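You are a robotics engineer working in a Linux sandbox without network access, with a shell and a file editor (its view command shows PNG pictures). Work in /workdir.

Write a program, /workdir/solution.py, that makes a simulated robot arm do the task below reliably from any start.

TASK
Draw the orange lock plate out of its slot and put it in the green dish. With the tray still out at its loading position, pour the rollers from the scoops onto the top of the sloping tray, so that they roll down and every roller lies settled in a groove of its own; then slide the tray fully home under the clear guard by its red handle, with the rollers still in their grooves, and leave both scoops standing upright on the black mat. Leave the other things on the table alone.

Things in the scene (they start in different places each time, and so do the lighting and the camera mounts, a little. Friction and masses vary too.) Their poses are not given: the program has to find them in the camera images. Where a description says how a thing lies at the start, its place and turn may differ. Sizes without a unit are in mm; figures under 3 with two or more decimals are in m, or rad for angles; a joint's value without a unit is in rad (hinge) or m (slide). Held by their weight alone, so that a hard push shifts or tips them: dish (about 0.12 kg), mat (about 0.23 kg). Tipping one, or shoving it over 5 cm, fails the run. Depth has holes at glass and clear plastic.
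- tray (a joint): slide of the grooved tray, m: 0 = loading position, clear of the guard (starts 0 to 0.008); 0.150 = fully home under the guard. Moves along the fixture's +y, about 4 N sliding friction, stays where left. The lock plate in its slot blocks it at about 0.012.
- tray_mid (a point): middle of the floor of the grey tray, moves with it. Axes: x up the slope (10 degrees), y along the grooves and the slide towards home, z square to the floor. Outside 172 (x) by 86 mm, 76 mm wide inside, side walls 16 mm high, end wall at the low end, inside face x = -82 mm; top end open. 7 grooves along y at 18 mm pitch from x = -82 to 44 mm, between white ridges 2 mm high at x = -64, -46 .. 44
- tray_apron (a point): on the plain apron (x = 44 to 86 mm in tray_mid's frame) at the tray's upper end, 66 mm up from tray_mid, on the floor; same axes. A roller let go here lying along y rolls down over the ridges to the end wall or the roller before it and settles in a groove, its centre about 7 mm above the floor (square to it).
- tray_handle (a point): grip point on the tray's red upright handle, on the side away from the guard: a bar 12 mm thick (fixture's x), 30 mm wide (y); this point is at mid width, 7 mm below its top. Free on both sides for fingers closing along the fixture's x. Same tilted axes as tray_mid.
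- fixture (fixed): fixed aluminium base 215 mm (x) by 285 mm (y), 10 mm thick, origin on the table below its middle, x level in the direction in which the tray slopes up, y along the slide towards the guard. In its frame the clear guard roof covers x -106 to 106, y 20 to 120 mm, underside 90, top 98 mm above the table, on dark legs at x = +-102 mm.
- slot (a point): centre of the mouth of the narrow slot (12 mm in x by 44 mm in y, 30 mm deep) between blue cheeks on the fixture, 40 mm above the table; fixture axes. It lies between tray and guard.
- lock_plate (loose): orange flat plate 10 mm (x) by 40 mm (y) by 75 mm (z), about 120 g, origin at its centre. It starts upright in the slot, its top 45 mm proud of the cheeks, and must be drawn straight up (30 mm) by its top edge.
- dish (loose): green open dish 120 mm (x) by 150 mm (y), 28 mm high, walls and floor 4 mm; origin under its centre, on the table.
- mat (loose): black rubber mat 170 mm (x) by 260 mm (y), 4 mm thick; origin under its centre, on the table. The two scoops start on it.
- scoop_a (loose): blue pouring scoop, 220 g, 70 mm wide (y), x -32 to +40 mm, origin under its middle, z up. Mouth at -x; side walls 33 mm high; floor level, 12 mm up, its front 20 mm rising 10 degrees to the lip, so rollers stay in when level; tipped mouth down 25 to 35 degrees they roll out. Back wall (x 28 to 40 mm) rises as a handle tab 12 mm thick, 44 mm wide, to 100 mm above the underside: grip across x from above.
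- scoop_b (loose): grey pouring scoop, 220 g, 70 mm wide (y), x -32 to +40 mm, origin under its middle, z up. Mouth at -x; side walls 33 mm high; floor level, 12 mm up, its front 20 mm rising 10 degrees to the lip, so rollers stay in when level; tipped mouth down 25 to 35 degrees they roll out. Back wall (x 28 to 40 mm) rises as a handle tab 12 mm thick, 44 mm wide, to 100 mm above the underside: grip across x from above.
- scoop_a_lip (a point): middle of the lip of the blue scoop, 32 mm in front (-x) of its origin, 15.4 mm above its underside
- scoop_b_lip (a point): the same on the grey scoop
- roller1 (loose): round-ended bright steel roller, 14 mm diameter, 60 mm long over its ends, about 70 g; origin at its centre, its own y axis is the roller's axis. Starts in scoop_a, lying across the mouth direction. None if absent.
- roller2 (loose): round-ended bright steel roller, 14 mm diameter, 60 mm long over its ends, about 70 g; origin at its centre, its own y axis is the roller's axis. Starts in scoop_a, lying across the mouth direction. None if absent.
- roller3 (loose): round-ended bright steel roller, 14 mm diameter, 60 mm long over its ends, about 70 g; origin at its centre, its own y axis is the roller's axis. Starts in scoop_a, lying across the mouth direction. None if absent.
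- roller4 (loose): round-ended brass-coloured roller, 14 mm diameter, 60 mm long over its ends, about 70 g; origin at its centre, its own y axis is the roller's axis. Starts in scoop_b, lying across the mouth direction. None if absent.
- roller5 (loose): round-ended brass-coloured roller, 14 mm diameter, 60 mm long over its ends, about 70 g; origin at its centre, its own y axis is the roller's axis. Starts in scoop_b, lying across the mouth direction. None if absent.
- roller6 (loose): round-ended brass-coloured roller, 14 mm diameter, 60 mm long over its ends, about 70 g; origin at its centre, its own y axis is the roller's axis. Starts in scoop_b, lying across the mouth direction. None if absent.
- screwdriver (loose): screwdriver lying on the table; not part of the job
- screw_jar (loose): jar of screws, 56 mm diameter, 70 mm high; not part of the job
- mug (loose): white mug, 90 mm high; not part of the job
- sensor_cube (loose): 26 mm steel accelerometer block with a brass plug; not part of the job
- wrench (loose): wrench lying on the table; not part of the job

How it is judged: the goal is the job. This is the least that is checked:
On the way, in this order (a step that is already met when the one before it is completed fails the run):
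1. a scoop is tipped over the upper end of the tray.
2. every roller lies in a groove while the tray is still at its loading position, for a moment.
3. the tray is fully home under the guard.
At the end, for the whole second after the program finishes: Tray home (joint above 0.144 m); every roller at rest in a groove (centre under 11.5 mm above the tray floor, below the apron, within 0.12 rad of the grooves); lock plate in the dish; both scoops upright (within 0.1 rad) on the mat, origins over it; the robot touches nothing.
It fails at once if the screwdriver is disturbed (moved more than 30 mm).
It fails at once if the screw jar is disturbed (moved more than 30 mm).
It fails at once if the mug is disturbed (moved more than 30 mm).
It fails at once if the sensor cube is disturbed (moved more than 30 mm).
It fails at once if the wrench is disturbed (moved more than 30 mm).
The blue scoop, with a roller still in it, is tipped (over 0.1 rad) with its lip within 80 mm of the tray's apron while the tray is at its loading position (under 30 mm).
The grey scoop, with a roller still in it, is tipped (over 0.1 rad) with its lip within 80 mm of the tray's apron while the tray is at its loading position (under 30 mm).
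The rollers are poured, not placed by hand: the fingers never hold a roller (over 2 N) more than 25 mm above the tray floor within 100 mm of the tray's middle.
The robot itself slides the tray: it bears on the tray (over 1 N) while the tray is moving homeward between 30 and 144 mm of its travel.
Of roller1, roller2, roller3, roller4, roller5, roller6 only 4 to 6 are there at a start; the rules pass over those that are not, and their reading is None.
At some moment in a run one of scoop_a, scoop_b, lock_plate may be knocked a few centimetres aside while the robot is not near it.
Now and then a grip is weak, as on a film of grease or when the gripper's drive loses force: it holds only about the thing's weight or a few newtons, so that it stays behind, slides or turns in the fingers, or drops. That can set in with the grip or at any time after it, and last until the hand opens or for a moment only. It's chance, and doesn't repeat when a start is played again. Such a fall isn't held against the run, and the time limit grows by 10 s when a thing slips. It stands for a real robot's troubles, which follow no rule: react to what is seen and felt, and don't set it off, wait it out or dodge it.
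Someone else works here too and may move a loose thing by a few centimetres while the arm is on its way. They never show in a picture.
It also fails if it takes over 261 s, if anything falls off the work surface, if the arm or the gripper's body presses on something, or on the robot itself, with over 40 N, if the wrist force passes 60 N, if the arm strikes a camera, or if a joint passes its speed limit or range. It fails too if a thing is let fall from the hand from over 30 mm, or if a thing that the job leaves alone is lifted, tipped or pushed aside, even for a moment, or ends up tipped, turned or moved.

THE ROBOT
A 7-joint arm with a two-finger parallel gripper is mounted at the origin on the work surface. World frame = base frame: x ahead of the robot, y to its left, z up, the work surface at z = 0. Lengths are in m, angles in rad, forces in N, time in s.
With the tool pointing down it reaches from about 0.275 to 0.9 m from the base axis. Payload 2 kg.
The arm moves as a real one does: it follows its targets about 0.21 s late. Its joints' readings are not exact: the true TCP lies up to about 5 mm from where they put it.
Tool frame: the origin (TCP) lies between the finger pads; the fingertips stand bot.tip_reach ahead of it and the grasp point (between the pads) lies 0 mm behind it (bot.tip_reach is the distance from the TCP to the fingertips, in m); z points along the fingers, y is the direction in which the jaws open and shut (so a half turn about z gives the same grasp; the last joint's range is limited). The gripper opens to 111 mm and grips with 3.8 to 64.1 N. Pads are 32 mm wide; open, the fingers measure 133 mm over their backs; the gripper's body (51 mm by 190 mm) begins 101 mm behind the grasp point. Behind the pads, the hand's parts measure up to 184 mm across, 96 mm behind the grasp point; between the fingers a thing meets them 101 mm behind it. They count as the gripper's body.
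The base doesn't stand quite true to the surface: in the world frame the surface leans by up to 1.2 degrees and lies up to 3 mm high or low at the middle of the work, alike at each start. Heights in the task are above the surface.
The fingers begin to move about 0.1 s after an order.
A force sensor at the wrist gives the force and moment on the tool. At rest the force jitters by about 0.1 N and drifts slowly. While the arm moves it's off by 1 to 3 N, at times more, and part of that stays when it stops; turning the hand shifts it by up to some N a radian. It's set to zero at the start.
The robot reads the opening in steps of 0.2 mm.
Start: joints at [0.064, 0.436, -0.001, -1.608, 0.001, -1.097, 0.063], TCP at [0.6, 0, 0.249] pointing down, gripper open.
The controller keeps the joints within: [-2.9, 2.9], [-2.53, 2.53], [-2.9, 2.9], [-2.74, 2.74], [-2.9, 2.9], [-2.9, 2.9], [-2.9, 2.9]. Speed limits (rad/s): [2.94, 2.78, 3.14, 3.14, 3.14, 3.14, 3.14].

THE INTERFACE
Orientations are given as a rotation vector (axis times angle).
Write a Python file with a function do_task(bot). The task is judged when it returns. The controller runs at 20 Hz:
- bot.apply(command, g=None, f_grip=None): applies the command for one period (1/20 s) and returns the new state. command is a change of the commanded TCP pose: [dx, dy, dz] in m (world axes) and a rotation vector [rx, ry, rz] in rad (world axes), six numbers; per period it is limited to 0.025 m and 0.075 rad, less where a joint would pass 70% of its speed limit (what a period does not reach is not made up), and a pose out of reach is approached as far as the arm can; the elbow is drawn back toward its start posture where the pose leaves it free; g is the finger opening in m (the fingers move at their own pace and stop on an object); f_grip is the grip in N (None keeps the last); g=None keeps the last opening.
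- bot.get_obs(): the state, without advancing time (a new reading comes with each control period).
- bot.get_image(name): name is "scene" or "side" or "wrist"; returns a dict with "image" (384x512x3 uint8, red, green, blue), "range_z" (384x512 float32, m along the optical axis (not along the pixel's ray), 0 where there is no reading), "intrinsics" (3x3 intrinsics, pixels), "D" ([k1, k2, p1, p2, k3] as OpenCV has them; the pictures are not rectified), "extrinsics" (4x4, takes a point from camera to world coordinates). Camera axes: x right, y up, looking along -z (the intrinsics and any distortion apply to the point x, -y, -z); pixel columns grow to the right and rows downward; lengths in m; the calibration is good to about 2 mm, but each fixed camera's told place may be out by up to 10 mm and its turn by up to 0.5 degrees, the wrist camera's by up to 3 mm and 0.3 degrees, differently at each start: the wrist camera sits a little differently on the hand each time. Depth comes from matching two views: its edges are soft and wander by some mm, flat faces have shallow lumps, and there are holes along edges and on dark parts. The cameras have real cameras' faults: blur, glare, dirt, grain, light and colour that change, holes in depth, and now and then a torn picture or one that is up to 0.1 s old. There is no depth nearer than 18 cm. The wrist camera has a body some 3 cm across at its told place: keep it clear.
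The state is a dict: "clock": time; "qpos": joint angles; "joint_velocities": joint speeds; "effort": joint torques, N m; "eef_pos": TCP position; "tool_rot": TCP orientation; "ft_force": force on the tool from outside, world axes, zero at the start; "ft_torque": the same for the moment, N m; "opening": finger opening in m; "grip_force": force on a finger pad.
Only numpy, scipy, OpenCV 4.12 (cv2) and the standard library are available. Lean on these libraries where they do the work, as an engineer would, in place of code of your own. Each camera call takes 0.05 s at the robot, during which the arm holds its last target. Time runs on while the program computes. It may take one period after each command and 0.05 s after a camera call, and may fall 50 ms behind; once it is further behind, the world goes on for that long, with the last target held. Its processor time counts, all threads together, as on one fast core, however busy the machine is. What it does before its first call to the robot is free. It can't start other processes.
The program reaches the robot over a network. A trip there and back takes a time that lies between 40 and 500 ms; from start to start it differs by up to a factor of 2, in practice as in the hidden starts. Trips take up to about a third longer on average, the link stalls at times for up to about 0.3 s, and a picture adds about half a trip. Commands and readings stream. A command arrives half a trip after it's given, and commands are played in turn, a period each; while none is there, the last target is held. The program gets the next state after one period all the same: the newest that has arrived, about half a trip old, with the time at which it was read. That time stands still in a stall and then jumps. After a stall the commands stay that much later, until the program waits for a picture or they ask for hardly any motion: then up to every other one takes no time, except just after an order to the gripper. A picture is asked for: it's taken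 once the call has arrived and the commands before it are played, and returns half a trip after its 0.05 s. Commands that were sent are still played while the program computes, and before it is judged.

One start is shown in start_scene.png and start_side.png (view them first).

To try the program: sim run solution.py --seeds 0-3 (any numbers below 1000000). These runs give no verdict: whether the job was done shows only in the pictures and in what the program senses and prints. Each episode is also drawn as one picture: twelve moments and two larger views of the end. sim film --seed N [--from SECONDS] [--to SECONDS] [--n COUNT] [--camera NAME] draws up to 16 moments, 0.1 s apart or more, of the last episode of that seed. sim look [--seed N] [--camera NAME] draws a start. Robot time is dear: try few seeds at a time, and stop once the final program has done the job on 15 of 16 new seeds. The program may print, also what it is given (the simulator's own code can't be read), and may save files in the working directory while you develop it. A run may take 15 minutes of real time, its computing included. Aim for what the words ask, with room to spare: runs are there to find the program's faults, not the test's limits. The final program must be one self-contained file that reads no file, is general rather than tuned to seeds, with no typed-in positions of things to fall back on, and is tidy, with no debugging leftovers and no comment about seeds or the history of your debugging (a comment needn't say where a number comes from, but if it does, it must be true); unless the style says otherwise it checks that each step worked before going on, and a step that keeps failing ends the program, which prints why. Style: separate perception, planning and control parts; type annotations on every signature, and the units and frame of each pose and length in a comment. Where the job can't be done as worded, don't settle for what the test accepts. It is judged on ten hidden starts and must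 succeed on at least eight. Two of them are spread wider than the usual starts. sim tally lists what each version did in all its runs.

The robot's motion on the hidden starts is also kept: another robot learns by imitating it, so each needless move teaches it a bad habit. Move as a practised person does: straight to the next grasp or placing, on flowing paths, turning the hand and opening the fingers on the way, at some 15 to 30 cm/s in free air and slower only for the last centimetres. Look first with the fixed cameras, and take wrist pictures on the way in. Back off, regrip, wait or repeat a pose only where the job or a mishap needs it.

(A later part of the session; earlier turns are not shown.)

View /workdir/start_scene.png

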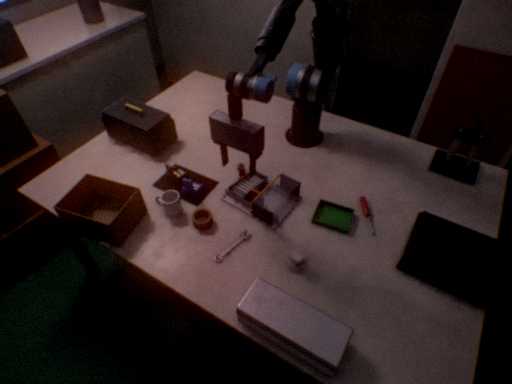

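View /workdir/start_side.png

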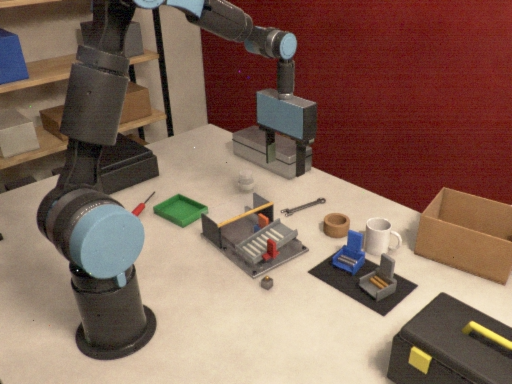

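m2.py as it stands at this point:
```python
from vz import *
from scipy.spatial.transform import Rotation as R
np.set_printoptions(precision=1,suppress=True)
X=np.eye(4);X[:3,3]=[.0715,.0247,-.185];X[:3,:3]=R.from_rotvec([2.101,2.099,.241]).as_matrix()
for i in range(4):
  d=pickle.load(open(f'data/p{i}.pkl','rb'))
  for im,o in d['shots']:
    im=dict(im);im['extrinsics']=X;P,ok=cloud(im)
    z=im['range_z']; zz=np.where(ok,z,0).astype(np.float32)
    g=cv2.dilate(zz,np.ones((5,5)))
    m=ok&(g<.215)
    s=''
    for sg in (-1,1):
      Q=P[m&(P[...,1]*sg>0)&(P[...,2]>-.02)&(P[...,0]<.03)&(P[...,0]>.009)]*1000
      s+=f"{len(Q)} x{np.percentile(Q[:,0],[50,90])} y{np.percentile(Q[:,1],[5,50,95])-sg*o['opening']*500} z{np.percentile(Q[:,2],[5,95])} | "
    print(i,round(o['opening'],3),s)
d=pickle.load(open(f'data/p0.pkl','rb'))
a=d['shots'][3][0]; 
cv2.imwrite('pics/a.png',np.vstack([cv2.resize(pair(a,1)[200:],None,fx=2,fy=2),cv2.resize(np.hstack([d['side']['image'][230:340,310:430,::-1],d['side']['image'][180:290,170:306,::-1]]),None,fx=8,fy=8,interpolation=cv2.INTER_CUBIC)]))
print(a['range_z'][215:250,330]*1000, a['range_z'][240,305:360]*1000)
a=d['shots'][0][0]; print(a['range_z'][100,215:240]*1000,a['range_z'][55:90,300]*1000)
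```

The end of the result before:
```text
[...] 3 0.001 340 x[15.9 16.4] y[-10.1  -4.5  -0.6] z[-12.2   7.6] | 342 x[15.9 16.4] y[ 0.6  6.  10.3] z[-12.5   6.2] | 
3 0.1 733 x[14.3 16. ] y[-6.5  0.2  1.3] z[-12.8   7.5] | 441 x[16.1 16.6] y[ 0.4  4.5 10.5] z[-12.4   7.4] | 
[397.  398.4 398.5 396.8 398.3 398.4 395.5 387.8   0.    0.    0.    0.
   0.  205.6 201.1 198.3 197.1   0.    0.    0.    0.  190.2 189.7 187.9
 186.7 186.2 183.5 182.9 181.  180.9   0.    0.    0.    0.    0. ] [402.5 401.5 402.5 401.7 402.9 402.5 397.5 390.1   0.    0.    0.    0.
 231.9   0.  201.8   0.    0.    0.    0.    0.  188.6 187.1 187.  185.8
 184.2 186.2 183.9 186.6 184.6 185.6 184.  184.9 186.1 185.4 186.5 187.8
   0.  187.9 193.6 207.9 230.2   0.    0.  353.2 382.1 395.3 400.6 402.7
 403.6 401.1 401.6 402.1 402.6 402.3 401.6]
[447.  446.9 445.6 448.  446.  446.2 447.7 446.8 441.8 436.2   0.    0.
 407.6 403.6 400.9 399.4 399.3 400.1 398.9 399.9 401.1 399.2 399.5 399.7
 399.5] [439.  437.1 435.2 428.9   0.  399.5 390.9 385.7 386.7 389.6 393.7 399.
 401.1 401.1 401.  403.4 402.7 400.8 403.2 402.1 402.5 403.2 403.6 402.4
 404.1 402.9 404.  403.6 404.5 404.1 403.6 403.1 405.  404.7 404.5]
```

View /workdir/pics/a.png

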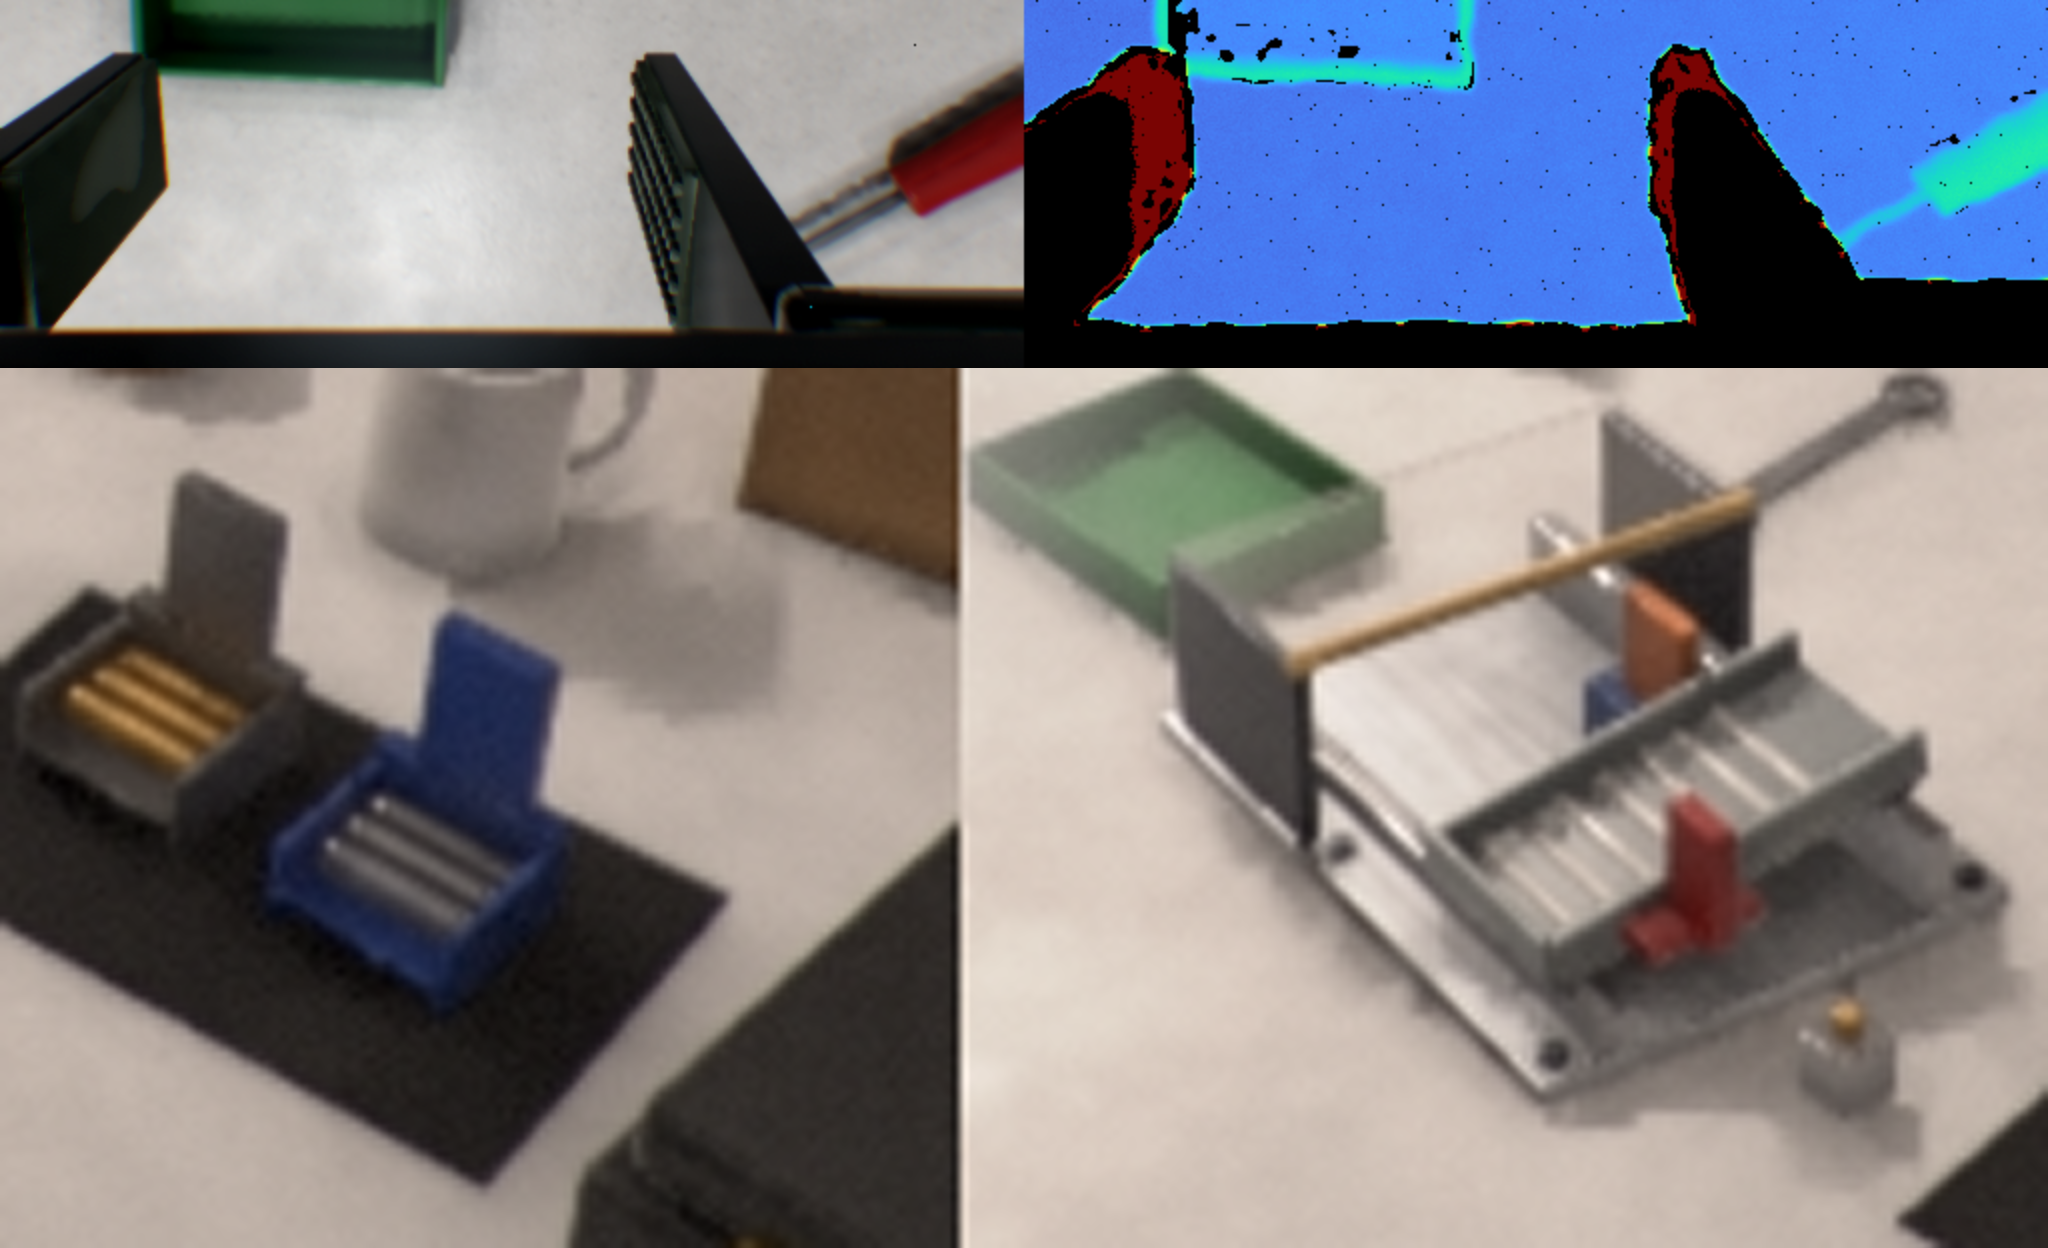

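```bash
cd /workdir; mkdir -p src; cat > src/10_head.py <<'E'
"""Load the rollers into the grooved tray and slide it home under its guard.

The file has five parts: geometry, perception, planning, control, and the job that ties
them together.

Units are metres, radians, seconds and newtons unless a comment says otherwise. A pose is a
4x4 matrix that takes points from a thing's own frame (as the task describes it) to the
world frame; a name of the form ``a_in_b`` is the pose of a in the frame of b.
"""
from __future__ import annotations

from dataclasses import dataclass
from typing import Any, Callable, Optional, Sequence

import cv2
import numpy as np
from numpy.lib.stride_tricks import sliding_window_view
from scipy.spatial.transform import Rotation

Array = np.ndarray
Pose = np.ndarray
Span = tuple[float, float]

cv2.setNumThreads(1)


class StepFailed(Exception):
    """A step of the job cannot be done; the message says why."""


# ======================================================================================
# Geometry
# ======================================================================================

def shift(x: float = 0.0, y: float = 0.0, z: float = 0.0) -> Pose:
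    """A translation (m)."""
    pose = np.eye(4)
    pose[:3, 3] = x, y, z
    return pose


def turn(x: float = 0.0, y: float = 0.0, z: float = 0.0) -> Pose:
    """A rotation, given as a rotation vector (rad)."""
    pose = np.eye(4)
    pose[:3, :3] = Rotation.from_rotvec([x, y, z]).as_matrix()
    return pose


def inverse(pose: Pose) -> Pose:
    return np.linalg.inv(pose)


def carry(pose: Pose, points: Array) -> Array:
    """Points (..., 3) in m, taken from the pose's own frame to its parent frame."""
    return points @ pose[:3, :3].T + pose[:3, 3]


def yaw_of(pose: Pose) -> float:
    """Heading (rad) of the pose's x axis about its parent's z."""
    return float(np.arctan2(pose[1, 0], pose[0, 0]))


def lean_of(pose: Pose) -> float:
    """Angle (rad) between the pose's z axis and its parent's."""
    return float(np.arccos(np.clip(pose[2, 2], -1.0, 1.0)))


def rotation_between(start: Pose, end: Pose) -> Array:
    """Rotation vector (rad, parent axes) that turns `start` into `end`."""
    return Rotation.from_matrix(end[:3, :3] @ start[:3, :3].T).as_rotvec()


def at_height(pose: Pose, z: float) -> Pose:
    """The same pose moved vertically to world height z (m)."""
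    return shift(z=z - pose[2, 3]) @ pose


@dataclass(frozen=True)
class Box:
    pose: Pose          # centre of the box in its thing's frame
    half: Array         # half sizes, m
    vague: bool = False  # room whose content varies; it is left out of fits

    def corners(self) -> Array:
        """The eight corners (m, in the thing's frame)."""
        signs = np.array(np.meshgrid(*[(-1, 1)] * 3)).reshape(3, -1).T
        return carry(self.pose, signs * self.half)


Shape = list[Box]


def box(x: Span, y: Span, z: Span, vague: bool = False) -> Box:
    """A box from its extents in mm."""
    spans = np.array([x, y, z], float) / 1000.0
    return Box(shift(*spans.mean(axis=1)), np.abs(spans[:, 1] - spans[:, 0]) / 2, vague)


def placed(pose: Pose, shape: Shape) -> Shape:
    """The shape as seen from the parent frame of `pose`."""
    return [Box(pose @ part.pose, part.half, part.vague) for part in shape]


# Sizes are the task's; those it does not give were measured in wrist depth pictures.
SLOPE = np.radians(10.0)
TRAY_TRAVEL = 0.150
TRAY_IN_FIXTURE = shift(0.0, -0.088, 0.045)   # level frame at tray_mid, slide at 0
FLOOR_IN_TRAY = turn(y=-SLOPE)                # tray_mid's tilted axes in that level frame
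HANDLE_TOP_IN_TRAY = shift(-0.030, -0.057, 0.047)
PLATE_IN_FIXTURE = shift(0.040, -0.011, 0.0475)
MAT_HALF = np.array([0.085, 0.130])
MAT_THICKNESS = 0.004
DISH_FLOOR = 0.004
PLATE_HALF = np.array([0.005, 0.020, 0.0375])
ROLLER_DIAMETER = 0.014

FIXTURE = [
    box((-107.5, 107.5), (-150, 135), (0, 10)),                                # base
    box((-80, -68), (-145, 130), (10, 21)), box((68, 80), (-145, 130), (10, 47)),  # rails
    box((24, 56), (-33, 13), (10, 40)),                                        # cheeks
    box((-106, -98), (20, 120), (10, 90)), box((98, 106), (20, 120), (10, 90)),  # legs
    box((-106, 106), (19, 25), (90, 98)),                                      # roof edge
]
TRAY = placed(FLOOR_IN_TRAY, [
    box((-86, 86), (-43, 43), (-6, 0.5)),                                      # floor
    box((-86, 86), (-43, -38), (0, 16)), box((-86, 86), (38, 43), (0, 16)),    # side walls
    box((-86, -82), (-43, 43), (0, 16)),                                       # end wall
]) + [
    box((-36, -24), (-72, -42), (0, 47)), box((-56, -6), (-61, -43), (-8, 3)),  # handle
]
TRAY_LOAD = placed(FLOOR_IN_TRAY, [box((-82, 44), (-34, 34), (0, 12), vague=True)])
PLATE = [Box(np.eye(4), PLATE_HALF)]
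DISH = [
    box((-60, 60), (-75, 75), (0, 4)),
    box((-60, -56), (-75, 75), (0, 28)), box((56, 60), (-75, 75), (0, 28)),
    box((-60, 60), (-75, -71), (0, 28)), box((-60, 60), (71, 75), (0, 28)),
]
SCOOP = [
    box((-32, 40), (-35, 35), (0, 13)),                                        # floor
    box((-32, 40), (-35, -32), (0, 33)), box((-32, 40), (32, 35), (0, 33)),    # side walls
    box((28, 40), (-35, 35), (0, 33)), box((28, 40), (-22, 22), (0, 100)),     # back, tab
    box((-24, 27), (-27, 27), (0, 22), vague=True),                            # rollers
]


def hand_shape(opening: float) -> Shape:
    """Fingers and body in the tool frame, for a jaw opening in m."""
    gap = 500.0 * opening
    return [box((-16, 16), (gap, gap + 11), (-101, 11)),
            box((-16, 16), (-gap - 11, -gap), (-101, 11)),
            box((-26, 26), (-95, 95), (-160, -92))]

E
cat > src/20_perc.py <<'E'

# ======================================================================================
# Perception
# ======================================================================================

TALLEST = 0.118     # m; what is higher above the table is the robot or in its hand
WORK_CENTRE = np.array([0.55, 0.0])     # m, world: middle of the area that is searched
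WORK_HALF = np.array([0.35, 0.65])      # m, its half sizes


class View:
    """One picture as a grid of rays, points and colours, with the table found in it."""

    def __init__(self, shot: dict[str, Any], step: int, noise: float,
                 slope: Optional[Array] = None, hand: Optional[Shape] = None) -> None:
        """`step` bins pixels; `noise` (m) is the camera's depth error on flat faces;
        `slope` is the table's expected (dz/dx, dz/dy); `hand` (camera frame) is masked."""
        self.camera: Pose = np.asarray(shot["extrinsics"], float)
        self.noise = noise
        raw = shot["range_z"]
        size = (raw.shape[1] // step, raw.shape[0] // step)
        filled = cv2.resize((raw > 0).astype(np.float32), size, interpolation=cv2.INTER_AREA)
        self.depth = cv2.resize(raw, size, interpolation=cv2.INTER_AREA) / np.maximum(filled, 0.1)
        self.colour = cv2.resize(shot["image"], size, interpolation=cv2.INTER_AREA).astype(np.float32)
        self.lens = np.array(shot["intrinsics"], float)
        self.lens[:2, 2] -= (step - 1) / 2
        self.lens[:2] /= step
        pixels = np.dstack(np.meshgrid(*map(np.arange, size))).astype(np.float32)
        flat = cv2.undistortPoints(pixels.reshape(-1, 1, 2), self.lens, np.asarray(shot["D"], float))
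        # Camera frame, scaled so that ray * depth is the point.
        self.rays = np.dstack([flat.reshape(pixels.shape) * [1, -1],
                               -np.ones_like(self.depth)]).astype(np.float32)
        self.clear = np.ones(self.depth.shape, bool)
        if hand is not None:
            self.mask_out(self.camera, hand)
        self.valid = (filled > 0.4) & self.clear
        self.points = carry(self.camera, self.rays * self.depth[..., None])     # m, world
        self.table = self._find_table(slope)    # dz/dx, dz/dy, and z (m) at WORK_CENTRE
        self.height = self.points[..., 2] - self.table_z(self.points[..., :2])  # m above table

    def mask_out(self, pose: Pose, shape: Shape) -> None:
        """Disregard the pixels that the shape covers."""
        covered = np.isfinite(self.render(placed(pose, shape))[0]).astype(np.uint8)
        self.clear &= cv2.dilate(covered, np.ones((9, 9), np.uint8)) == 0

    def _find_table(self, slope: Optional[Array]) -> Array:
        """Fit the lowest large level surface."""
        points = self.points[::2, ::2][self.valid[::2, ::2]]
        offsets = points[:, :2] - WORK_CENTRE
        near = (np.abs(offsets) < WORK_HALF).all(axis=1) & (np.abs(points[:, 2]) < 0.04)
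        if near.sum() < 100:
            raise StepFailed("the table is not visible")
        terms, z = np.c_[offsets[near], np.ones(near.sum())], points[near, 2]
        expected = np.zeros(2) if slope is None else slope
        plane = np.r_[expected, np.percentile(z - terms[:, :2] @ expected, 8) + self.noise]
        stiffness = np.diag([1.0, 1.0, 0.0]) * (0.0 if slope is None else 2.0)
        widths = (6, 4, 3, 2, 2, 2) if slope is None else (2.5, 2.5, 2, 2, 2)
        for width in widths:
            on = np.abs(terms @ plane - z) < width * self.noise
            plane = np.linalg.solve(terms[on].T @ terms[on] + stiffness + 1e-9 * np.eye(3),
                                    terms[on].T @ z[on] + stiffness @ np.r_[expected, 0.0])
        return plane

    def table_z(self, xy: Array) -> Array:
        """World z (m) of the table at world xy (m)."""
        return (xy - WORK_CENTRE) @ self.table[:2] + self.table[2]

    def on_table(self, xy: Array, yaw: float, height: float = 0.0) -> Pose:
        """Pose of a thing standing square to the table at world xy, `height` m above it."""
        return (shift(xy[0], xy[1], float(self.table_z(xy)) + height)
                @ turn(self.table[1], -self.table[0]) @ turn(z=yaw))

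    def level_depth(self, height: float) -> Array:
        """Depth (m) at which each ray meets the plane `height` m above the table."""
        normal = np.r_[-self.table[:2], 1.0]
        above = self.camera[2, 3] - self.table_z(self.camera[:2, 3]) - height
        descent = -self.rays @ (self.camera[:3, :3].T @ normal)
        return (above / np.maximum(descent, 1e-3)).astype(np.float32)

    def window(self, corners: Array, margin: int) -> tuple[slice, slice]:
        """Rows and columns that hold the given points (m, world)."""
        local = carry(inverse(self.camera), corners) * [1, -1, -1]
        pixels = (local[:, :2] / np.maximum(local[:, 2:], 0.005)) * np.diag(self.lens)[:2] + self.lens[:2, 2]
        size = self.depth.shape[::-1]
        low = np.clip(pixels.min(axis=0) - margin, 0, size).astype(int)
        high = np.clip(pixels.max(axis=0) + margin + 1, 0, size).astype(int)
        return slice(low[1], high[1]), slice(low[0], high[0])

    def render(self, shape: Shape) -> tuple[Array, Array]:
        """Depth picture (m, inf where empty) of a shape given in the world frame, and where
        its vague parts show."""
        depth = np.full(self.depth.shape, np.inf, np.float32)
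        vague = np.zeros(self.depth.shape, bool)
        for part in shape:
            area = self.window(part.corners(), 3)
            camera = inverse(part.pose) @ self.camera
            hit = cast_rays(camera[:3, 3], self.rays[area] @ camera[:3, :3].T.astype(np.float32), part.half)
            nearer = hit < depth[area]
            depth[area][nearer] = hit[nearer]
            vague[area][nearer] = part.vague
        return depth, vague

    def balanced_colour(self) -> Array:
        """Colours relative to the table's, which takes out the light's tint and strength."""
        table = self.valid & (np.abs(self.height) < 2 * self.noise)
        return self.colour / np.maximum(np.percentile(self.colour[table][::7], 70, axis=0), 1.0)


def cast_rays(origins: Array, directions: Array, half: Array) -> Array:
    """Where (in multiples of its direction; inf if nowhere) each ray enters a box with
    half sizes `half` (m); the rays are in the box's frame."""
    enter, leave = np.float32(0.0), np.float32(np.inf)
    for axis in range(3):
        rate = 1.0 / (directions[..., axis] + np.float32(1e-9))
        middle = -np.float32(origins[..., axis]) * rate
        reach = np.float32(half[axis]) * np.abs(rate)
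        enter, leave = np.maximum(enter, middle - reach), np.minimum(leave, middle + reach)
    return np.where(enter < leave, enter, np.float32(np.inf))


@dataclass(frozen=True)
class Template:
    """What a thing looks like from above: a value at each of some places on it."""
    places: Array       # (n, 2) m, in the thing's frame
    values: Array       # (n,) height above its origin in m, or a brightness
    weights: Array      # (n,), summing to 1


def height_template(shape: Shape, pitch: float, margin: float) -> Template:
    """Heights of a shape and `margin` m of ground round it, sampled every `pitch` m."""
    corners = np.vstack([part.corners() for part in shape])
    axes = [np.arange(corners[:, i].min() - margin + 0.002, corners[:, i].max() + margin, pitch)
            for i in range(2)]
    places = np.dstack(np.meshgrid(*axes)).reshape(-1, 2)
    heights = np.zeros(len(places))
    for part in shape:
        local = inverse(part.pose)
        drop = cast_rays(carry(local, np.c_[places, np.ones(len(places))]), -local[:3, 2],
                         part.half + [0.002, 0.002, 0.0])
        heights = np.maximum(heights, 1.0 - drop)
    weights = 0.01 + np.minimum(heights, 0.06)
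    return Template(places, heights.astype(np.float32), (weights / weights.sum()).astype(np.float32))


def match_template(template: Template, xy: Array, values: Array, tolerance: float, cell: float,
                   centre: Array, reach: Array, yaws: Array) -> tuple[Array, float, float]:
    """Try the template on the values seen at world `xy` (m): at every `cell` m within `reach`
    m of `centre`, at each of `yaws` (rad). Returns the best xy, yaw and score (at most 1)."""
    steps = np.ceil(reach / cell).astype(int)
    border = int(np.linalg.norm(template.places, axis=1).max() / cell) + 2
    size = 2 * (steps + border) + 1
    cells = np.rint((xy - centre) / cell).astype(int) + steps + border
    inside = ((cells >= 0) & (cells < size)).all(axis=1)
    grid = np.full(size, -np.inf, np.float32)
    np.maximum.at(grid, tuple(cells[inside].T), values[inside].astype(np.float32))
    seen = sliding_window_view(np.isfinite(grid).astype(np.float32), 2 * steps + 1)
    grids = sliding_window_view(grid / np.float32(tolerance), 2 * steps + 1)
    wanted = (template.values / np.float32(tolerance))[:, None, None]
    best = (centre, 0.0, -np.inf)
    for yaw in yaws:
        at = tuple(np.rint(template.places @ turn(z=yaw)[:2, :2].T / cell).astype(int).T + border)
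        # Agreement earns up to 1, disagreement costs 0.5, and what is unseen counts nothing.
        votes = 1.5 * np.maximum(1 - np.square(grids[at] - wanted), 0) - 0.5 * seen[at]
        scores = np.tensordot(template.weights, votes, 1)
        peak = np.unravel_index(scores.argmax(), scores.shape)
        if scores[peak] > best[2]:
            best = (centre + (np.array(peak) - steps) * cell, float(yaw), float(scores[peak]))
    return best


def match_heights(view: View, template: Template, cell: float, centre: Array, reach: Array,
                  yaws: Array, base: float = 0.0) -> tuple[Pose, float]:
    """Rough pose and score of a thing that stands `base` m above the table."""
    use = view.valid & (view.height < TALLEST)
    xy, yaw, score = match_template(template, view.points[use][:, :2], view.height[use] - base,
                                    0.010 + 2 * view.noise, cell, centre, reach, yaws)
    return view.on_table(xy, yaw, base), score


STANDING = (0, 1, 2, 5)         # free axes in a fit: x, y, z, then turns about them
FLOATING = (0, 1, 2, 3, 4, 5)


def fit_shape(view: View, shape: Shape, guess: Pose, free: Sequence[int] = STANDING,
              around: Shape = (), ground: float = 0.0) -> tuple[Pose, float]:
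    """Refine a pose by comparing the depth picture with a rendering of the shape, fattened
    and blurred as the camera does. `around` (world frame) and the level `ground` m above the
    table form the backdrop. Returns the pose and the share of the thing's pixels that agree."""
    backdrop, backdrop_vague = view.render(around)
    backdrop = np.minimum(backdrop, view.level_depth(ground))
    area = view.window(carry(guess, np.vstack([part.corners() for part in shape])), 12)
    valid = view.valid[area].astype(np.float32)
    if min(valid.shape) < 8:
        return guess, 0.0
    rays, measured, kernel = view.rays[area], view.depth[area] * valid, np.ones((3, 3), np.uint8)
    pose, agreement = guess, 0.0
    for blur, scale in ((3, 5), (3, 4), (2, 3), (2, 3), (1, 2), (1, 2), (0.7, 1.5), (0.7, 1.5)):
        depth, vague = view.render(placed(pose, shape))
        own = (depth < backdrop)[area]
        vague = np.where(own, vague[area], backdrop_vague[area])
        sharp = np.minimum(depth, backdrop)[area]
        model = cv2.GaussianBlur(FAT * cv2.erode(sharp, kernel) + (1 - FAT) * sharp, (0, 0), np.hypot(blur, SIG))
        seen = cv2.GaussianBlur(measured, (0, 0), blur) / np.maximum(cv2.GaussianBlur(valid, (0, 0), blur), 1e-3)
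        use = (cv2.dilate(own.astype(np.uint8), kernel, iterations=int(blur) + 2) > 0) & ~vague & (valid > 0)
        if use.sum() < 40:
            return pose, 0.0
        surface = rays * model[..., None]
        normals = np.cross(*(slopes[use] for slopes in np.gradient(surface, axis=(0, 1))))
        normals /= np.linalg.norm(normals, axis=1, keepdims=True)
        errors = (normals * rays[use]).sum(axis=1) * (seen - model)[use]
        camera = inverse(pose) @ view.camera
        points, normals = carry(camera, surface[use]), normals @ camera[:3, :3].T
        terms = np.c_[normals, np.cross(points, normals)][:, free]
        weighted = terms / (1 + (errors / (scale * view.noise)) ** 2)[:, None] ** 2
        damping = np.diag(np.array([2, 2, 2, 0.004, 0.004, 0.004])[list(free)])
        move = np.zeros(6)
        move[list(free)] = np.linalg.solve(weighted.T @ terms + damping, weighted.T @ errors)
        pose = pose @ shift(*move[:3]) @ turn(*move[3:])
        agreement = float(np.mean(np.abs(errors[own[use]]) < 3 * view.noise)) if own[use].any() else 0.0
        DBG.update(model=model,seen=seen,use=use,errors=errors,area=area)
    return pose, agreement

FAT=0.7;SIG=0.9;DBG={}
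E
cat > t1.py <<'E'
import pickle,time,sys,types
S=types.ModuleType('S');sys.modules['S']=S
exec(open('src/10_head.py').read()+open('src/20_perc.py').read(),S.__dict__)
from S import *
np.set_printoptions(precision=1,suppress=True)
X=shift(.0715,.0247,-.185)@turn(2.101,2.099,.241)
def f(T): return f"{T[:3,3]*1000} {np.degrees(yaw_of(T)):.1f}"
ST=FIXTURE+placed(TRAY_IN_FIXTURE@shift(y=.004),TRAY)+placed(PLATE_IN_FIXTURE,PLATE)
tS=height_template(ST,.018,.02); tC=height_template(SCOOP,.007,.012); tD=height_template(DISH,.0083,.008)
def dbg():
    e=(DBG['seen']-DBG['model'])*DBG['use']
    c=cv2.applyColorMap(np.clip(e/.01*127+128,0,255).astype(np.uint8),cv2.COLORMAP_JET); c[~DBG['use']]=0
    o=np.zeros((192,256,3),np.uint8);o[DBG['area']]=c;return cv2.resize(o,None,fx=2,fy=2,interpolation=0)
if __name__=='__main__':
 rows=[]
 for i in range(4):
  d=pickle.load(open(f'data/p{i}.pkl','rb')); ims=[]
  for n in ('scene','side'):
    t=time.process_time(); v=View(d[n],1,.004); t1=time.process_time()
    F,s=match_heights(v,tS,.01,WORK_CENTRE,np.array([.25,.35]),np.radians(np.arange(-60,61,6)));t2=time.process_time()
    F2,a=fit_shape(v,ST,F)
    print(n,f(F),round(s,2),f(F2),round(a,2),'t',round(t1-t,3),round(t2-t1,3),round(time.process_time()-t2,3))
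  slope=v.table[:2]
  for k in (0,1):
    im,o=d['shots'][k]; t=time.process_time();v=View(im,2,.001,slope,placed(inverse(X),hand_shape(o['opening'])))
    F,s=match_heights(v,tS,.004,F2[:2,3],np.array([.03,.03]),yaw_of(F2)+np.radians(np.arange(-8,9,2)))
    F,a=fit_shape(v,ST,F)
    T,b=fit_shape(v,TRAY,F@TRAY_IN_FIXTURE@shift(y=.004),around=placed(F,FIXTURE))
    if k==0: ims.append(dbg())
    F,a=fit_shape(v,FIXTURE,F,around=placed(T,TRAY)+placed(F@PLATE_IN_FIXTURE,PLATE))
    if k==0: ims.append(dbg())
    P,c=fit_shape(v,PLATE,F@PLATE_IN_FIXTURE,(0,1,2),around=placed(F,FIXTURE)+placed(T,TRAY))
    print(' w',v.table*1000,round(s,2),f(F),round(a,2),'tray',f(inverse(F)@T),round(b,2),'plate',f(inverse(F)@P),round(c,2),round(time.process_time()-t,3))
  im,o=d['shots'][2]; t=time.process_time();v=View(im,2,.001,slope,placed(inverse(X),hand_shape(o['opening'])))
  C,s=match_heights(v,tC,.004,np.array([.5,-.36]),np.array([.12,.12]),np.radians(np.arange(-40,41,8)),.004)
  C2,a=fit_shape(v,SCOOP,C,ground=.004);ims.append(dbg()); print(' scoop',v.table*1000,f(C),round(s,2),f(C2),round(a,2),round(time.process_time()-t,3))
  im,o=d['shots'][3]; t=time.process_time();v=View(im,2,.001,slope,placed(inverse(X),hand_shape(o['opening'])))
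  C,s=match_heights(v,tD,.004,np.array([.5,.3]),np.array([.12,.12]),np.radians(np.arange(-40,41,4)))
  C2,a=fit_shape(v,DISH,C);ims.append(dbg()); print(' dish',f(C),round(s,2),f(C2),round(a,2),round(time.process_time()-t,3))
  rows.append(np.hstack(ims))
 cv2.imwrite('pics/a.png',np.vstack(rows))
E
OMP_NUM_THREADS=1 OPENBLAS_NUM_THREADS=1 python3 t1.py
```

View /workdir/pics/a.png

```text
scene [510.   50.  -10.3] -12.0 0.38 [491.8  44.5 -16.8] -9.3 0.97 t 0.558 0.505 0.094
side [510.   50.   10.7] -12.0 0.37 [512.   50.4   7.9] -8.9 0.99 t 0.289 0.449 0.058
 w [-9.3  4.9 -0.3] 0.49 [497.8  37.4  -0.2] -9.3 0.94 tray [ -1.4 -82.4  44.6] 0.1 0.98 plate [ 39.9 -13.5  36. ] -0.0 0.38 0.242
 w [-9.2  5.1 -0.4] 0.47 [497.3  36.5  -0.1] -9.6 0.94 tray [ -0.3 -81.4  44.5] 0.4 0.98 plate [44.1 -9.2 46. ] 0.0 0.0 0.298
 scoop [-9.   6.5 -0.7] [ 520. -396.    1.] 0.0 0.73 [ 519.1 -393.8    0.1] 2.6 0.9 0.106
 dish [532.  296.    0.6] 0.0 0.78 [536.1 299.7   0.3] -2.2 0.98 0.37
scene [530.  90.  -2.] 0.0 0.44 [518.1  87.9  -6.1] 3.0 0.99 t 1.001 1.591 0.07
side [520. 100.  -4.] -0.0 0.39 [526.3  93.9  -7.9] 2.2 0.99 t 0.324 0.159 0.08
 w [-4.6  5.1 -1.8] 0.46 [516.7  90.5  -1.4] 1.8 0.93 tray [ -1.5 -86.2  44.6] 0.5 0.98 plate [ 34.6 -11.3  43.4] 0.0 0.0 0.226
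 w [-4.7  4.1 -1.2] 0.31 [517.1  89.4  -0.5] 1.9 0.92 tray [ -1.8 -85.3  44.5] -0.0 0.98 plate [ 40.  -11.   47.5] 0.0 0.0 0.209
 scoop [-4.8  7.  -1. ] [ 584.  -316.     0.6] 0.0 0.61 [ 582.  -313.8   -0.2] 5.7 0.94 0.106
 dish [504.  388.    0.5] -4.0 0.66 [505.1 388.7   0.3] -2.5 0.96 0.229
scene [440.   10.   -0.9] 12.0 0.33 [431.4   8.9  -7.4] 9.8 0.95 t 0.047 0.348 0.049
side [430.  10.  -4.] 12.0 0.35 [428.7   3.7  -6.1] 10.5 0.99 t 0.354 0.153 0.061
 w [-6.3  5.2  1.9] 0.49 [423.9   7.1   2.1] 10.3 0.94 tray [ -0.6 -84.7  44.5] 0.5 0.98 plate [39.1 -9.9 35.5] -0.0 0.54 0.274
 w [-6.1  5.4  1.5] 0.42 [424.2   6.2   2. ] 10.1 0.96 tray [ -0.5 -84.   44.5] 0.5 0.99 plate [39.5 -9.5 41.1] 0.0 0.65 0.306
 scoop [-6.1  7.2  1.8] [ 460.  -416.     3.4] 0.0 0.74 [ 460.2 -415.5    2.3] 1.1 0.89 0.138
 dish [488.  368.    3.4] -4.0 0.46 [487.3 370.4  -8.6] -5.1 0.11 0.547
scene [560.  110.    9.5] -6.0 0.43 [559.  112.5   3.4] -9.6 1.0 t 0.324 0.909 0.165
side [560.  120.    2.4] -6.0 0.33 [561.5 119.8  -0.7] -9.4 0.98 t 0.211 0.159 0.075
 w [-6.   6.  -4.9] 0.44 [566.6 114.7  -4.7] -9.7 0.93 tray [ -2.6 -82.3  44.6] 0.8 0.99 plate [39.6 -9.1 41.9] 0.0 0.7 0.251
 w [-6.3  5.9 -4.3] 0.2 [564.9 114.   -3.9] -9.6 0.94 tray [ -1.5 -81.6  44.7] 0.4 0.97 plate [ 40.  -11.   47.5] 0.0 0.0 0.221
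 scoop [-6.2  8.1 -4. ] [ 516.  -324.    -2.4] 8.0 0.44 [ 514.  -318.1   -3.5] 7.2 0.89 0.119
 dish [460.  364.   -2.5] -4.0 0.45 [461.1 371.5  -2.9] -3.6 0.54 0.38
```

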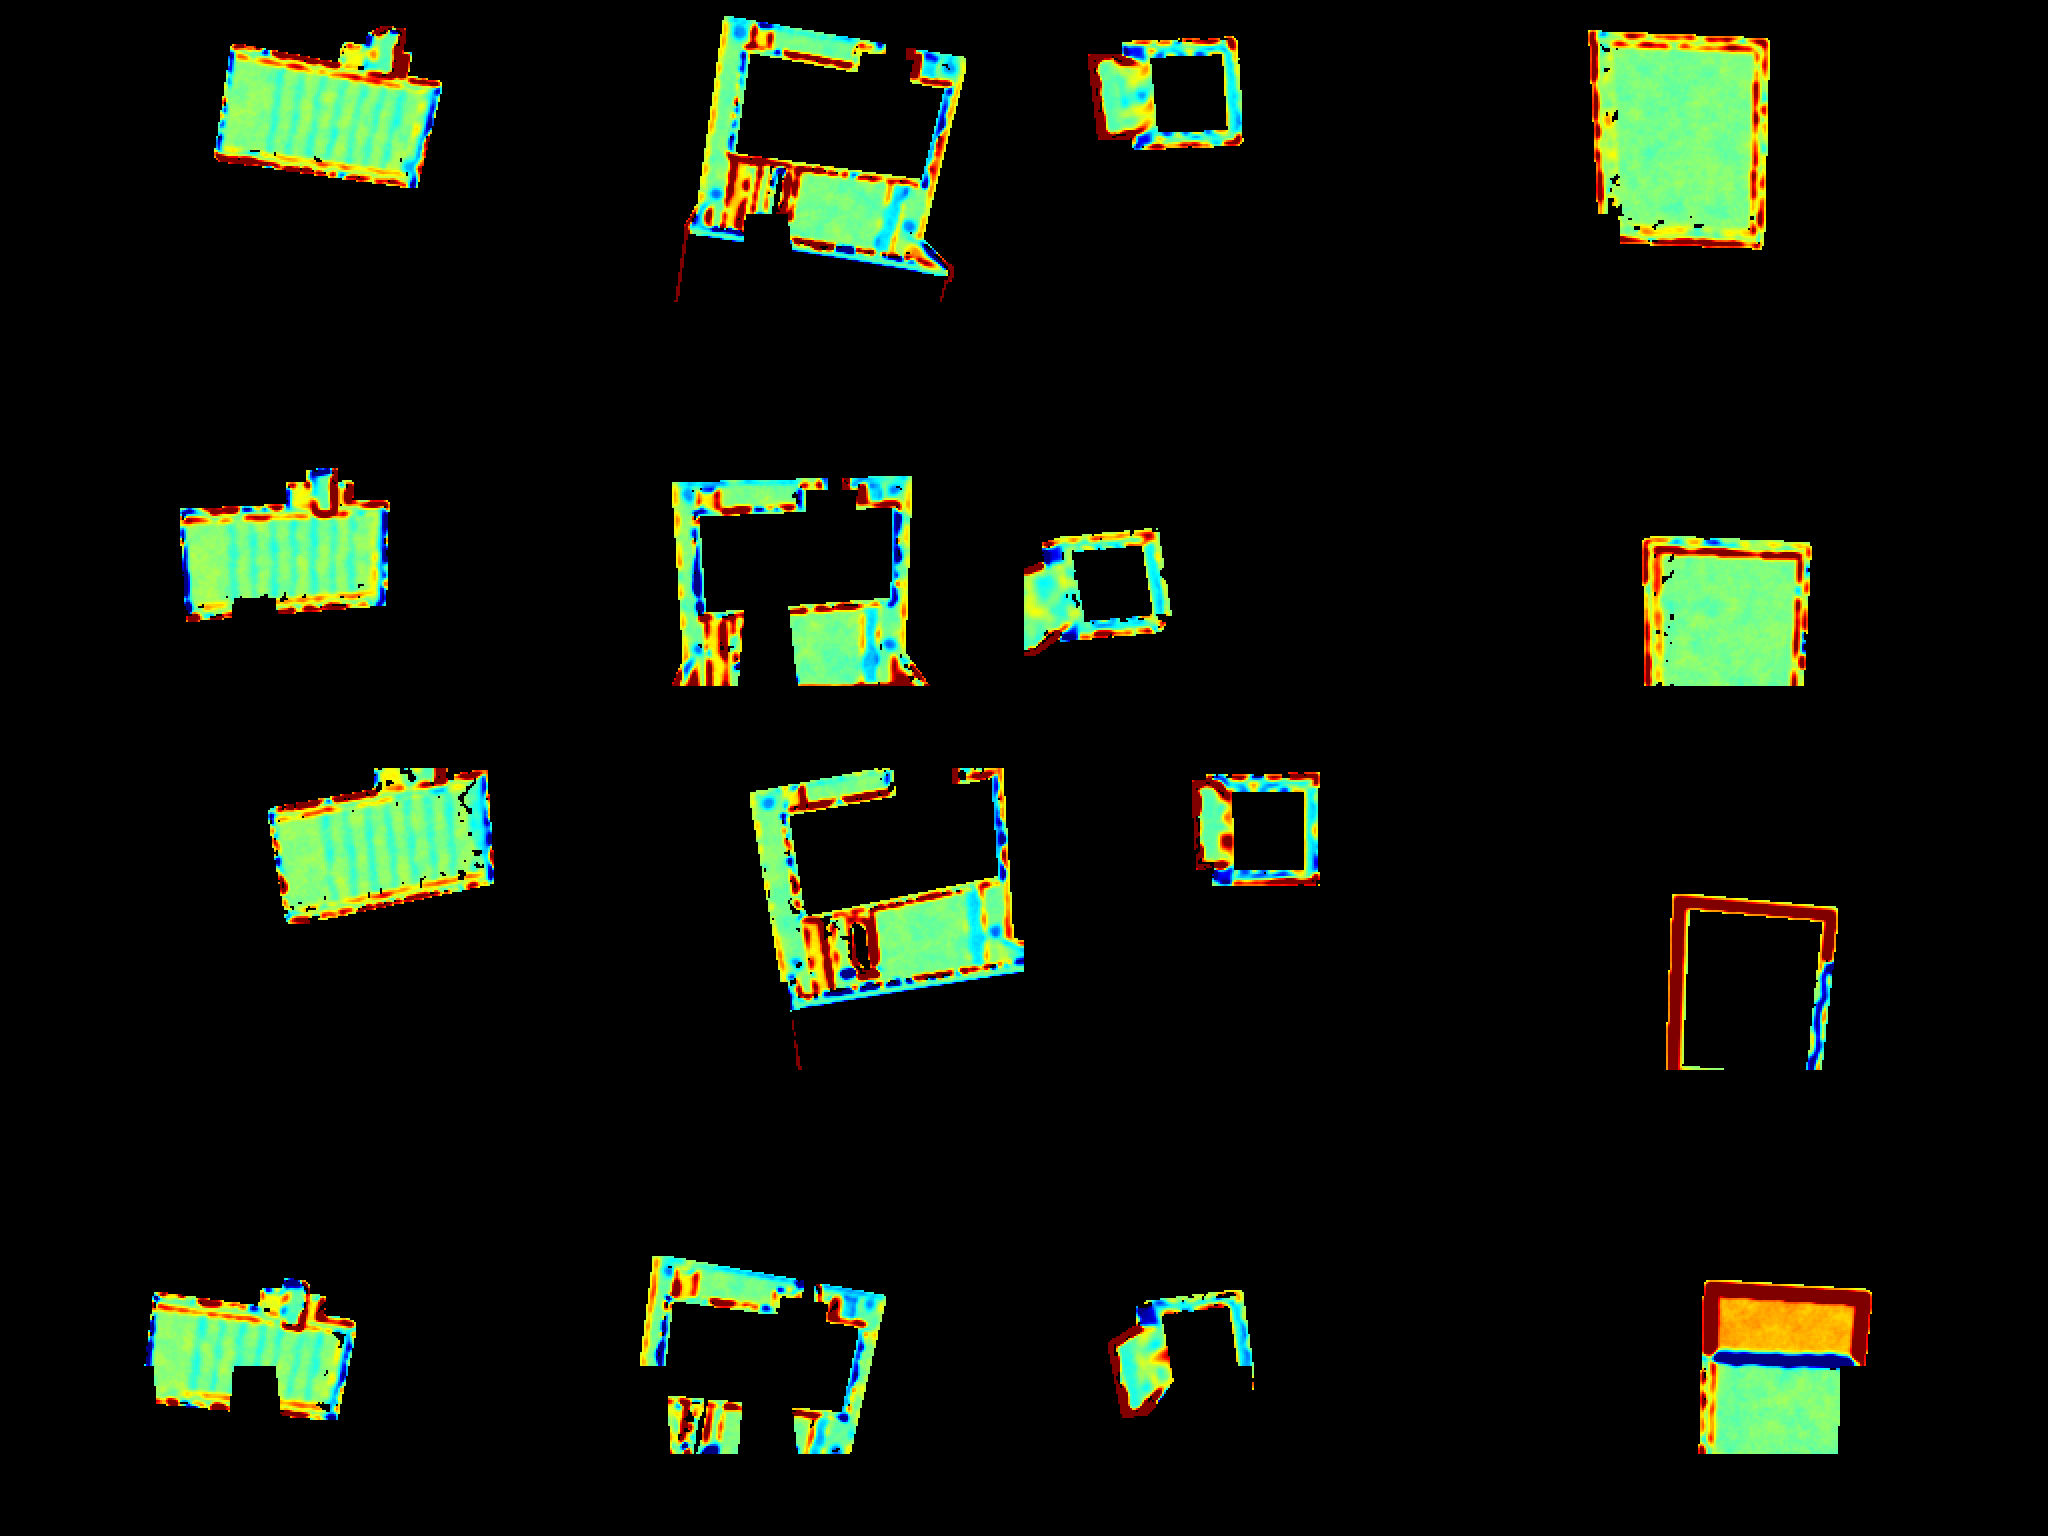

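```bash
cd /workdir; python3 - <<'E'
s=open('src/10_head.py').read()
s=s.replace("""            box((-26, 26), (-95, 95), (-160, -92))]""","""            box((-21, 21), (-gap - 37, gap + 37), (-110, -96)),
            box((-26, 26), (-95, 95), (-160, -108))]""")
open('src/10_head.py','w').write(s)
s=open('src/20_perc.py').read()
a=s.index("        model = cv2.Gauss"); b=s.index("        use = (cv2")
s=s[:a]+"""        model = cv2.GaussianBlur(FAT * cv2.erode(sharp, kernel) + (1 - FAT) * sharp, (0, 0), SIG)
        excess = (cv2.GaussianBlur(measured - model * valid, (0, 0), blur)
                  / np.maximum(cv2.GaussianBlur(valid, (0, 0), blur), 1e-3))
        model = cv2.GaussianBlur(model, (0, 0), blur)
        seen=model+excess
"""+s[b:]
s=s.replace("(seen - model)[use]","excess[use]")
open('src/20_perc.py','w').write(s)
E
cat > t2.py <<'E'
from t1 import *
V=[]
for i in range(4):
  d=pickle.load(open(f'data/p{i}.pkl','rb'))
  v=View(d['side'],1,.004);F2,s=match_heights(v,tS,.01,WORK_CENTRE,np.array([.25,.35]),np.radians(np.arange(-30,31,6)))
  slope=np.array([-.0065,.0055])
  for k in (0,1):
    im,o=d['shots'][k];v=View(im,2,.001,slope,placed(inverse(X),hand_shape(o['opening'])))
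    F,s=match_heights(v,tS,.004,F2[:2,3],np.array([.03,.03]),yaw_of(F2)+np.radians(np.arange(-8,9,2)))
    F,a=fit_shape(v,ST,F); T,b=fit_shape(v,TRAY,F@TRAY_IN_FIXTURE@shift(y=.004),around=placed(F,FIXTURE))
    V.append((v,TRAY,T,placed(F,FIXTURE),0))
  im,o=d['shots'][2];v=View(im,2,.001,slope,placed(inverse(X),hand_shape(o['opening'])))
  C,s=match_heights(v,tC,.004,np.array([.5,-.36]),np.array([.12,.12]),np.radians(np.arange(-40,41,8)),.004)
  V.append((v,SCOOP,C,[],.004))
  im,o=d['shots'][3];v=View(im,2,.001,slope,placed(inverse(X),hand_shape(o['opening'])))
  C,s=match_heights(v,tD,.004,np.array([.5,.3]),np.array([.12,.12]),np.radians(np.arange(-40,41,4)))
  V.append((v,DISH,C,[],0))
for fat in (0,.2,.4):
  for sig in (.6,.9,1.2):
    S.FAT=fat;S.SIG=sig;r=[]
    for v,sh,T,ar,g in V:
      fit_shape(v,sh,T,around=ar,ground=g); r.append(np.mean(np.minimum(abs((DBG['seen']-DBG['model'])[DBG['use']]),.01))*1e4)
    print(fat,sig,np.array(r).reshape(4,4).mean(0))
E
export OMP_NUM_THREADS=1 OPENBLAS_NUM_THREADS=1; python3 t2.py
```

```text
0 0.6 [17.1 16.  29.5 20.3]
0 0.9 [16.6 15.7 29.  20.5]
0 1.2 [17.9 16.5 30.3 21.6]
0.2 0.6 [16.9 15.7 30.1 21.4]
0.2 0.9 [16.7 15.8 30.  21.7]
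0.2 1.2 [17.9 16.7 31.1 22.7]
0.4 0.6 [17.8 16.2 31.7 23.2]
0.4 0.9 [17.7 16.3 31.6 23.6]
0.4 1.2 [18.7 17.2 32.2 24.4]
```

```bash
cd /workdir; sed -i 's/^FAT=0.7;SIG=0.9/FAT=0.0;SIG=0.8/' src/20_perc.py; cat > t3.py <<'E'
from t1 import *
from scipy.optimize import least_squares
V=[];W=[]
def station(p):
    return [box((-107.5,107.5),(p[0],135),(0,10)),box((p[1],p[2]),(p[3],130),(10,p[4])),box((p[5],p[6]),(p[3],130),(10,p[7])),
     box((p[8],p[9]),(p[10],p[11]),(10,40)),box((-106, -98), (20, 120), (10, 90)), box((98, 106), (20, 120), (10, 90)),box((-106,106),(p[12],p[13]),(90,p[14])),
     box((p[15]-5,p[15]+5),(p[16]-20,p[16]+20),(10,85))]
def tray(p): return TRAY[:3]+placed(FLOOR_IN_TRAY,[box((-86,-82),(-43,43),(0,p[0]))])+[box((p[1],p[2]),(p[3],p[4]),(0,p[5])),box((p[6],p[7]),(p[8],-43),(-8,p[9]))]
def scoop(p): return [box((-32,40),(-35,35),(0,p[0])),box((-32,40),(-35,-p[1]),(0,p[2])),box((-32,40),(p[1],35),(0,p[2])),box((28,40),(-35,35),(0,p[3])),box((p[4],p[5]),(-p[6],p[6]),(0,p[7])),SCOOP[-1]]
for i in range(4):
  d=pickle.load(open(f'data/p{i}.pkl','rb'))
  v=View(d['side'],1,.004);F2,s=match_heights(v,tS,.01,WORK_CENTRE,np.array([.25,.35]),np.radians(np.arange(-30,31,6)))
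  slope=np.array([-.0065,.0055])
  for k in (0,1):
    im,o=d['shots'][k];v=View(im,2,.001,slope,placed(inverse(X),hand_shape(o['opening'])))
    F,s=match_heights(v,tS,.004,F2[:2,3],np.array([.03,.03]),yaw_of(F2)+np.radians(np.arange(-8,9,2)))
    F,a=fit_shape(v,ST,F); T,b=fit_shape(v,TRAY,F@TRAY_IN_FIXTURE@shift(y=.004),around=placed(F,FIXTURE))
    F,a=fit_shape(v,FIXTURE,F,around=placed(T,TRAY)+placed(F@PLATE_IN_FIXTURE,PLATE))
    V.append((v,F,T));print(f(F),f(inverse(F)@T))
  im,o=d['shots'][2];v=View(im,2,.001,slope,placed(inverse(X),hand_shape(o['opening'])))
  C,s=match_heights(v,tC,.004,np.array([.5,-.36]),np.array([.12,.12]),np.radians(np.arange(-40,41,8)),.004)
  C,_=fit_shape(v,SCOOP,C,ground=.004);W.append((v,C))
def cost(v,sh,g=0):
    D,vg=v.render(sh);m=cv2.GaussianBlur(np.minimum(D,v.level_depth(g)),(0,0),.8)
    return np.minimum(abs(m-v.depth),.02)[v.valid].sum()
def opt(fn,p):
    p=np.array(p,float)
    for st in (2,1,.5):
      for j in range(len(p)):
        c0=fn(p)
        for sg in (1,-1):
          while True:
            q=p.copy();q[j]+=sg*st;c=fn(q)
            if c<c0: p,c0=q,c
            else: break
    print(p)
opt(lambda p:sum(cost(v,placed(F,station(p))+placed(T,TRAY)) for v,F,T in V),[-150,-80,-68,-145,21,68,80,47,24,56,-33,13,19,25,98,40,-11])
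opt(lambda p:sum(cost(v,placed(F,FIXTURE)+placed(T,tray(p))) for v,F,T in V),[16,-36,-24,-72,-42,47,-56,-6,-61,3])
opt(lambda p:sum(cost(v,placed(C,scoop(p)),.004) for v,C in W),[13,32,33,33,28,40,22,100])
E
export OMP_NUM_THREADS=1 OPENBLAS_NUM_THREADS=1; python3 t3.py
```

```text
[497.7  36.    0.3] -9.4 [ -0.1 -81.1  44.8] 0.0
[497.7  35.4   0.2] -9.7 [  0.3 -80.6  44.8] 0.4
[516.7  89.4  -0.7] 1.8 [ -0.6 -85.2  44.7] 0.3
[516.5  87.8  -0.1] 1.8 [ -0.4 -83.9  44.7] 0.1
[424.7   5.9   2.6] 10.3 [ -0.  -83.   44.8] 0.3
[424.6   5.4   2.3] 10.3 [ -0.  -83.1  44.7] -0.0
[564.9 113.   -3.8] -9.3 [ -1.  -80.6  44.5] -0.1
[564.2 111.9  -3.7] -9.6 [ -0.4 -80.2  45. ] 0.4
[-150.5  -80.   -68.  -145.5   23.5   68.    80.5   44.    24.    56.
  -34.    21.    19.    29.5   97.5   40.5  -10. ]
[ 20.5 -35.5 -23.5 -72.5 -43.   47.  -55.   -5.  -62.    0. ]
[14.5 31.  32.5 39.5 28.  40.  21.  98.5]
```

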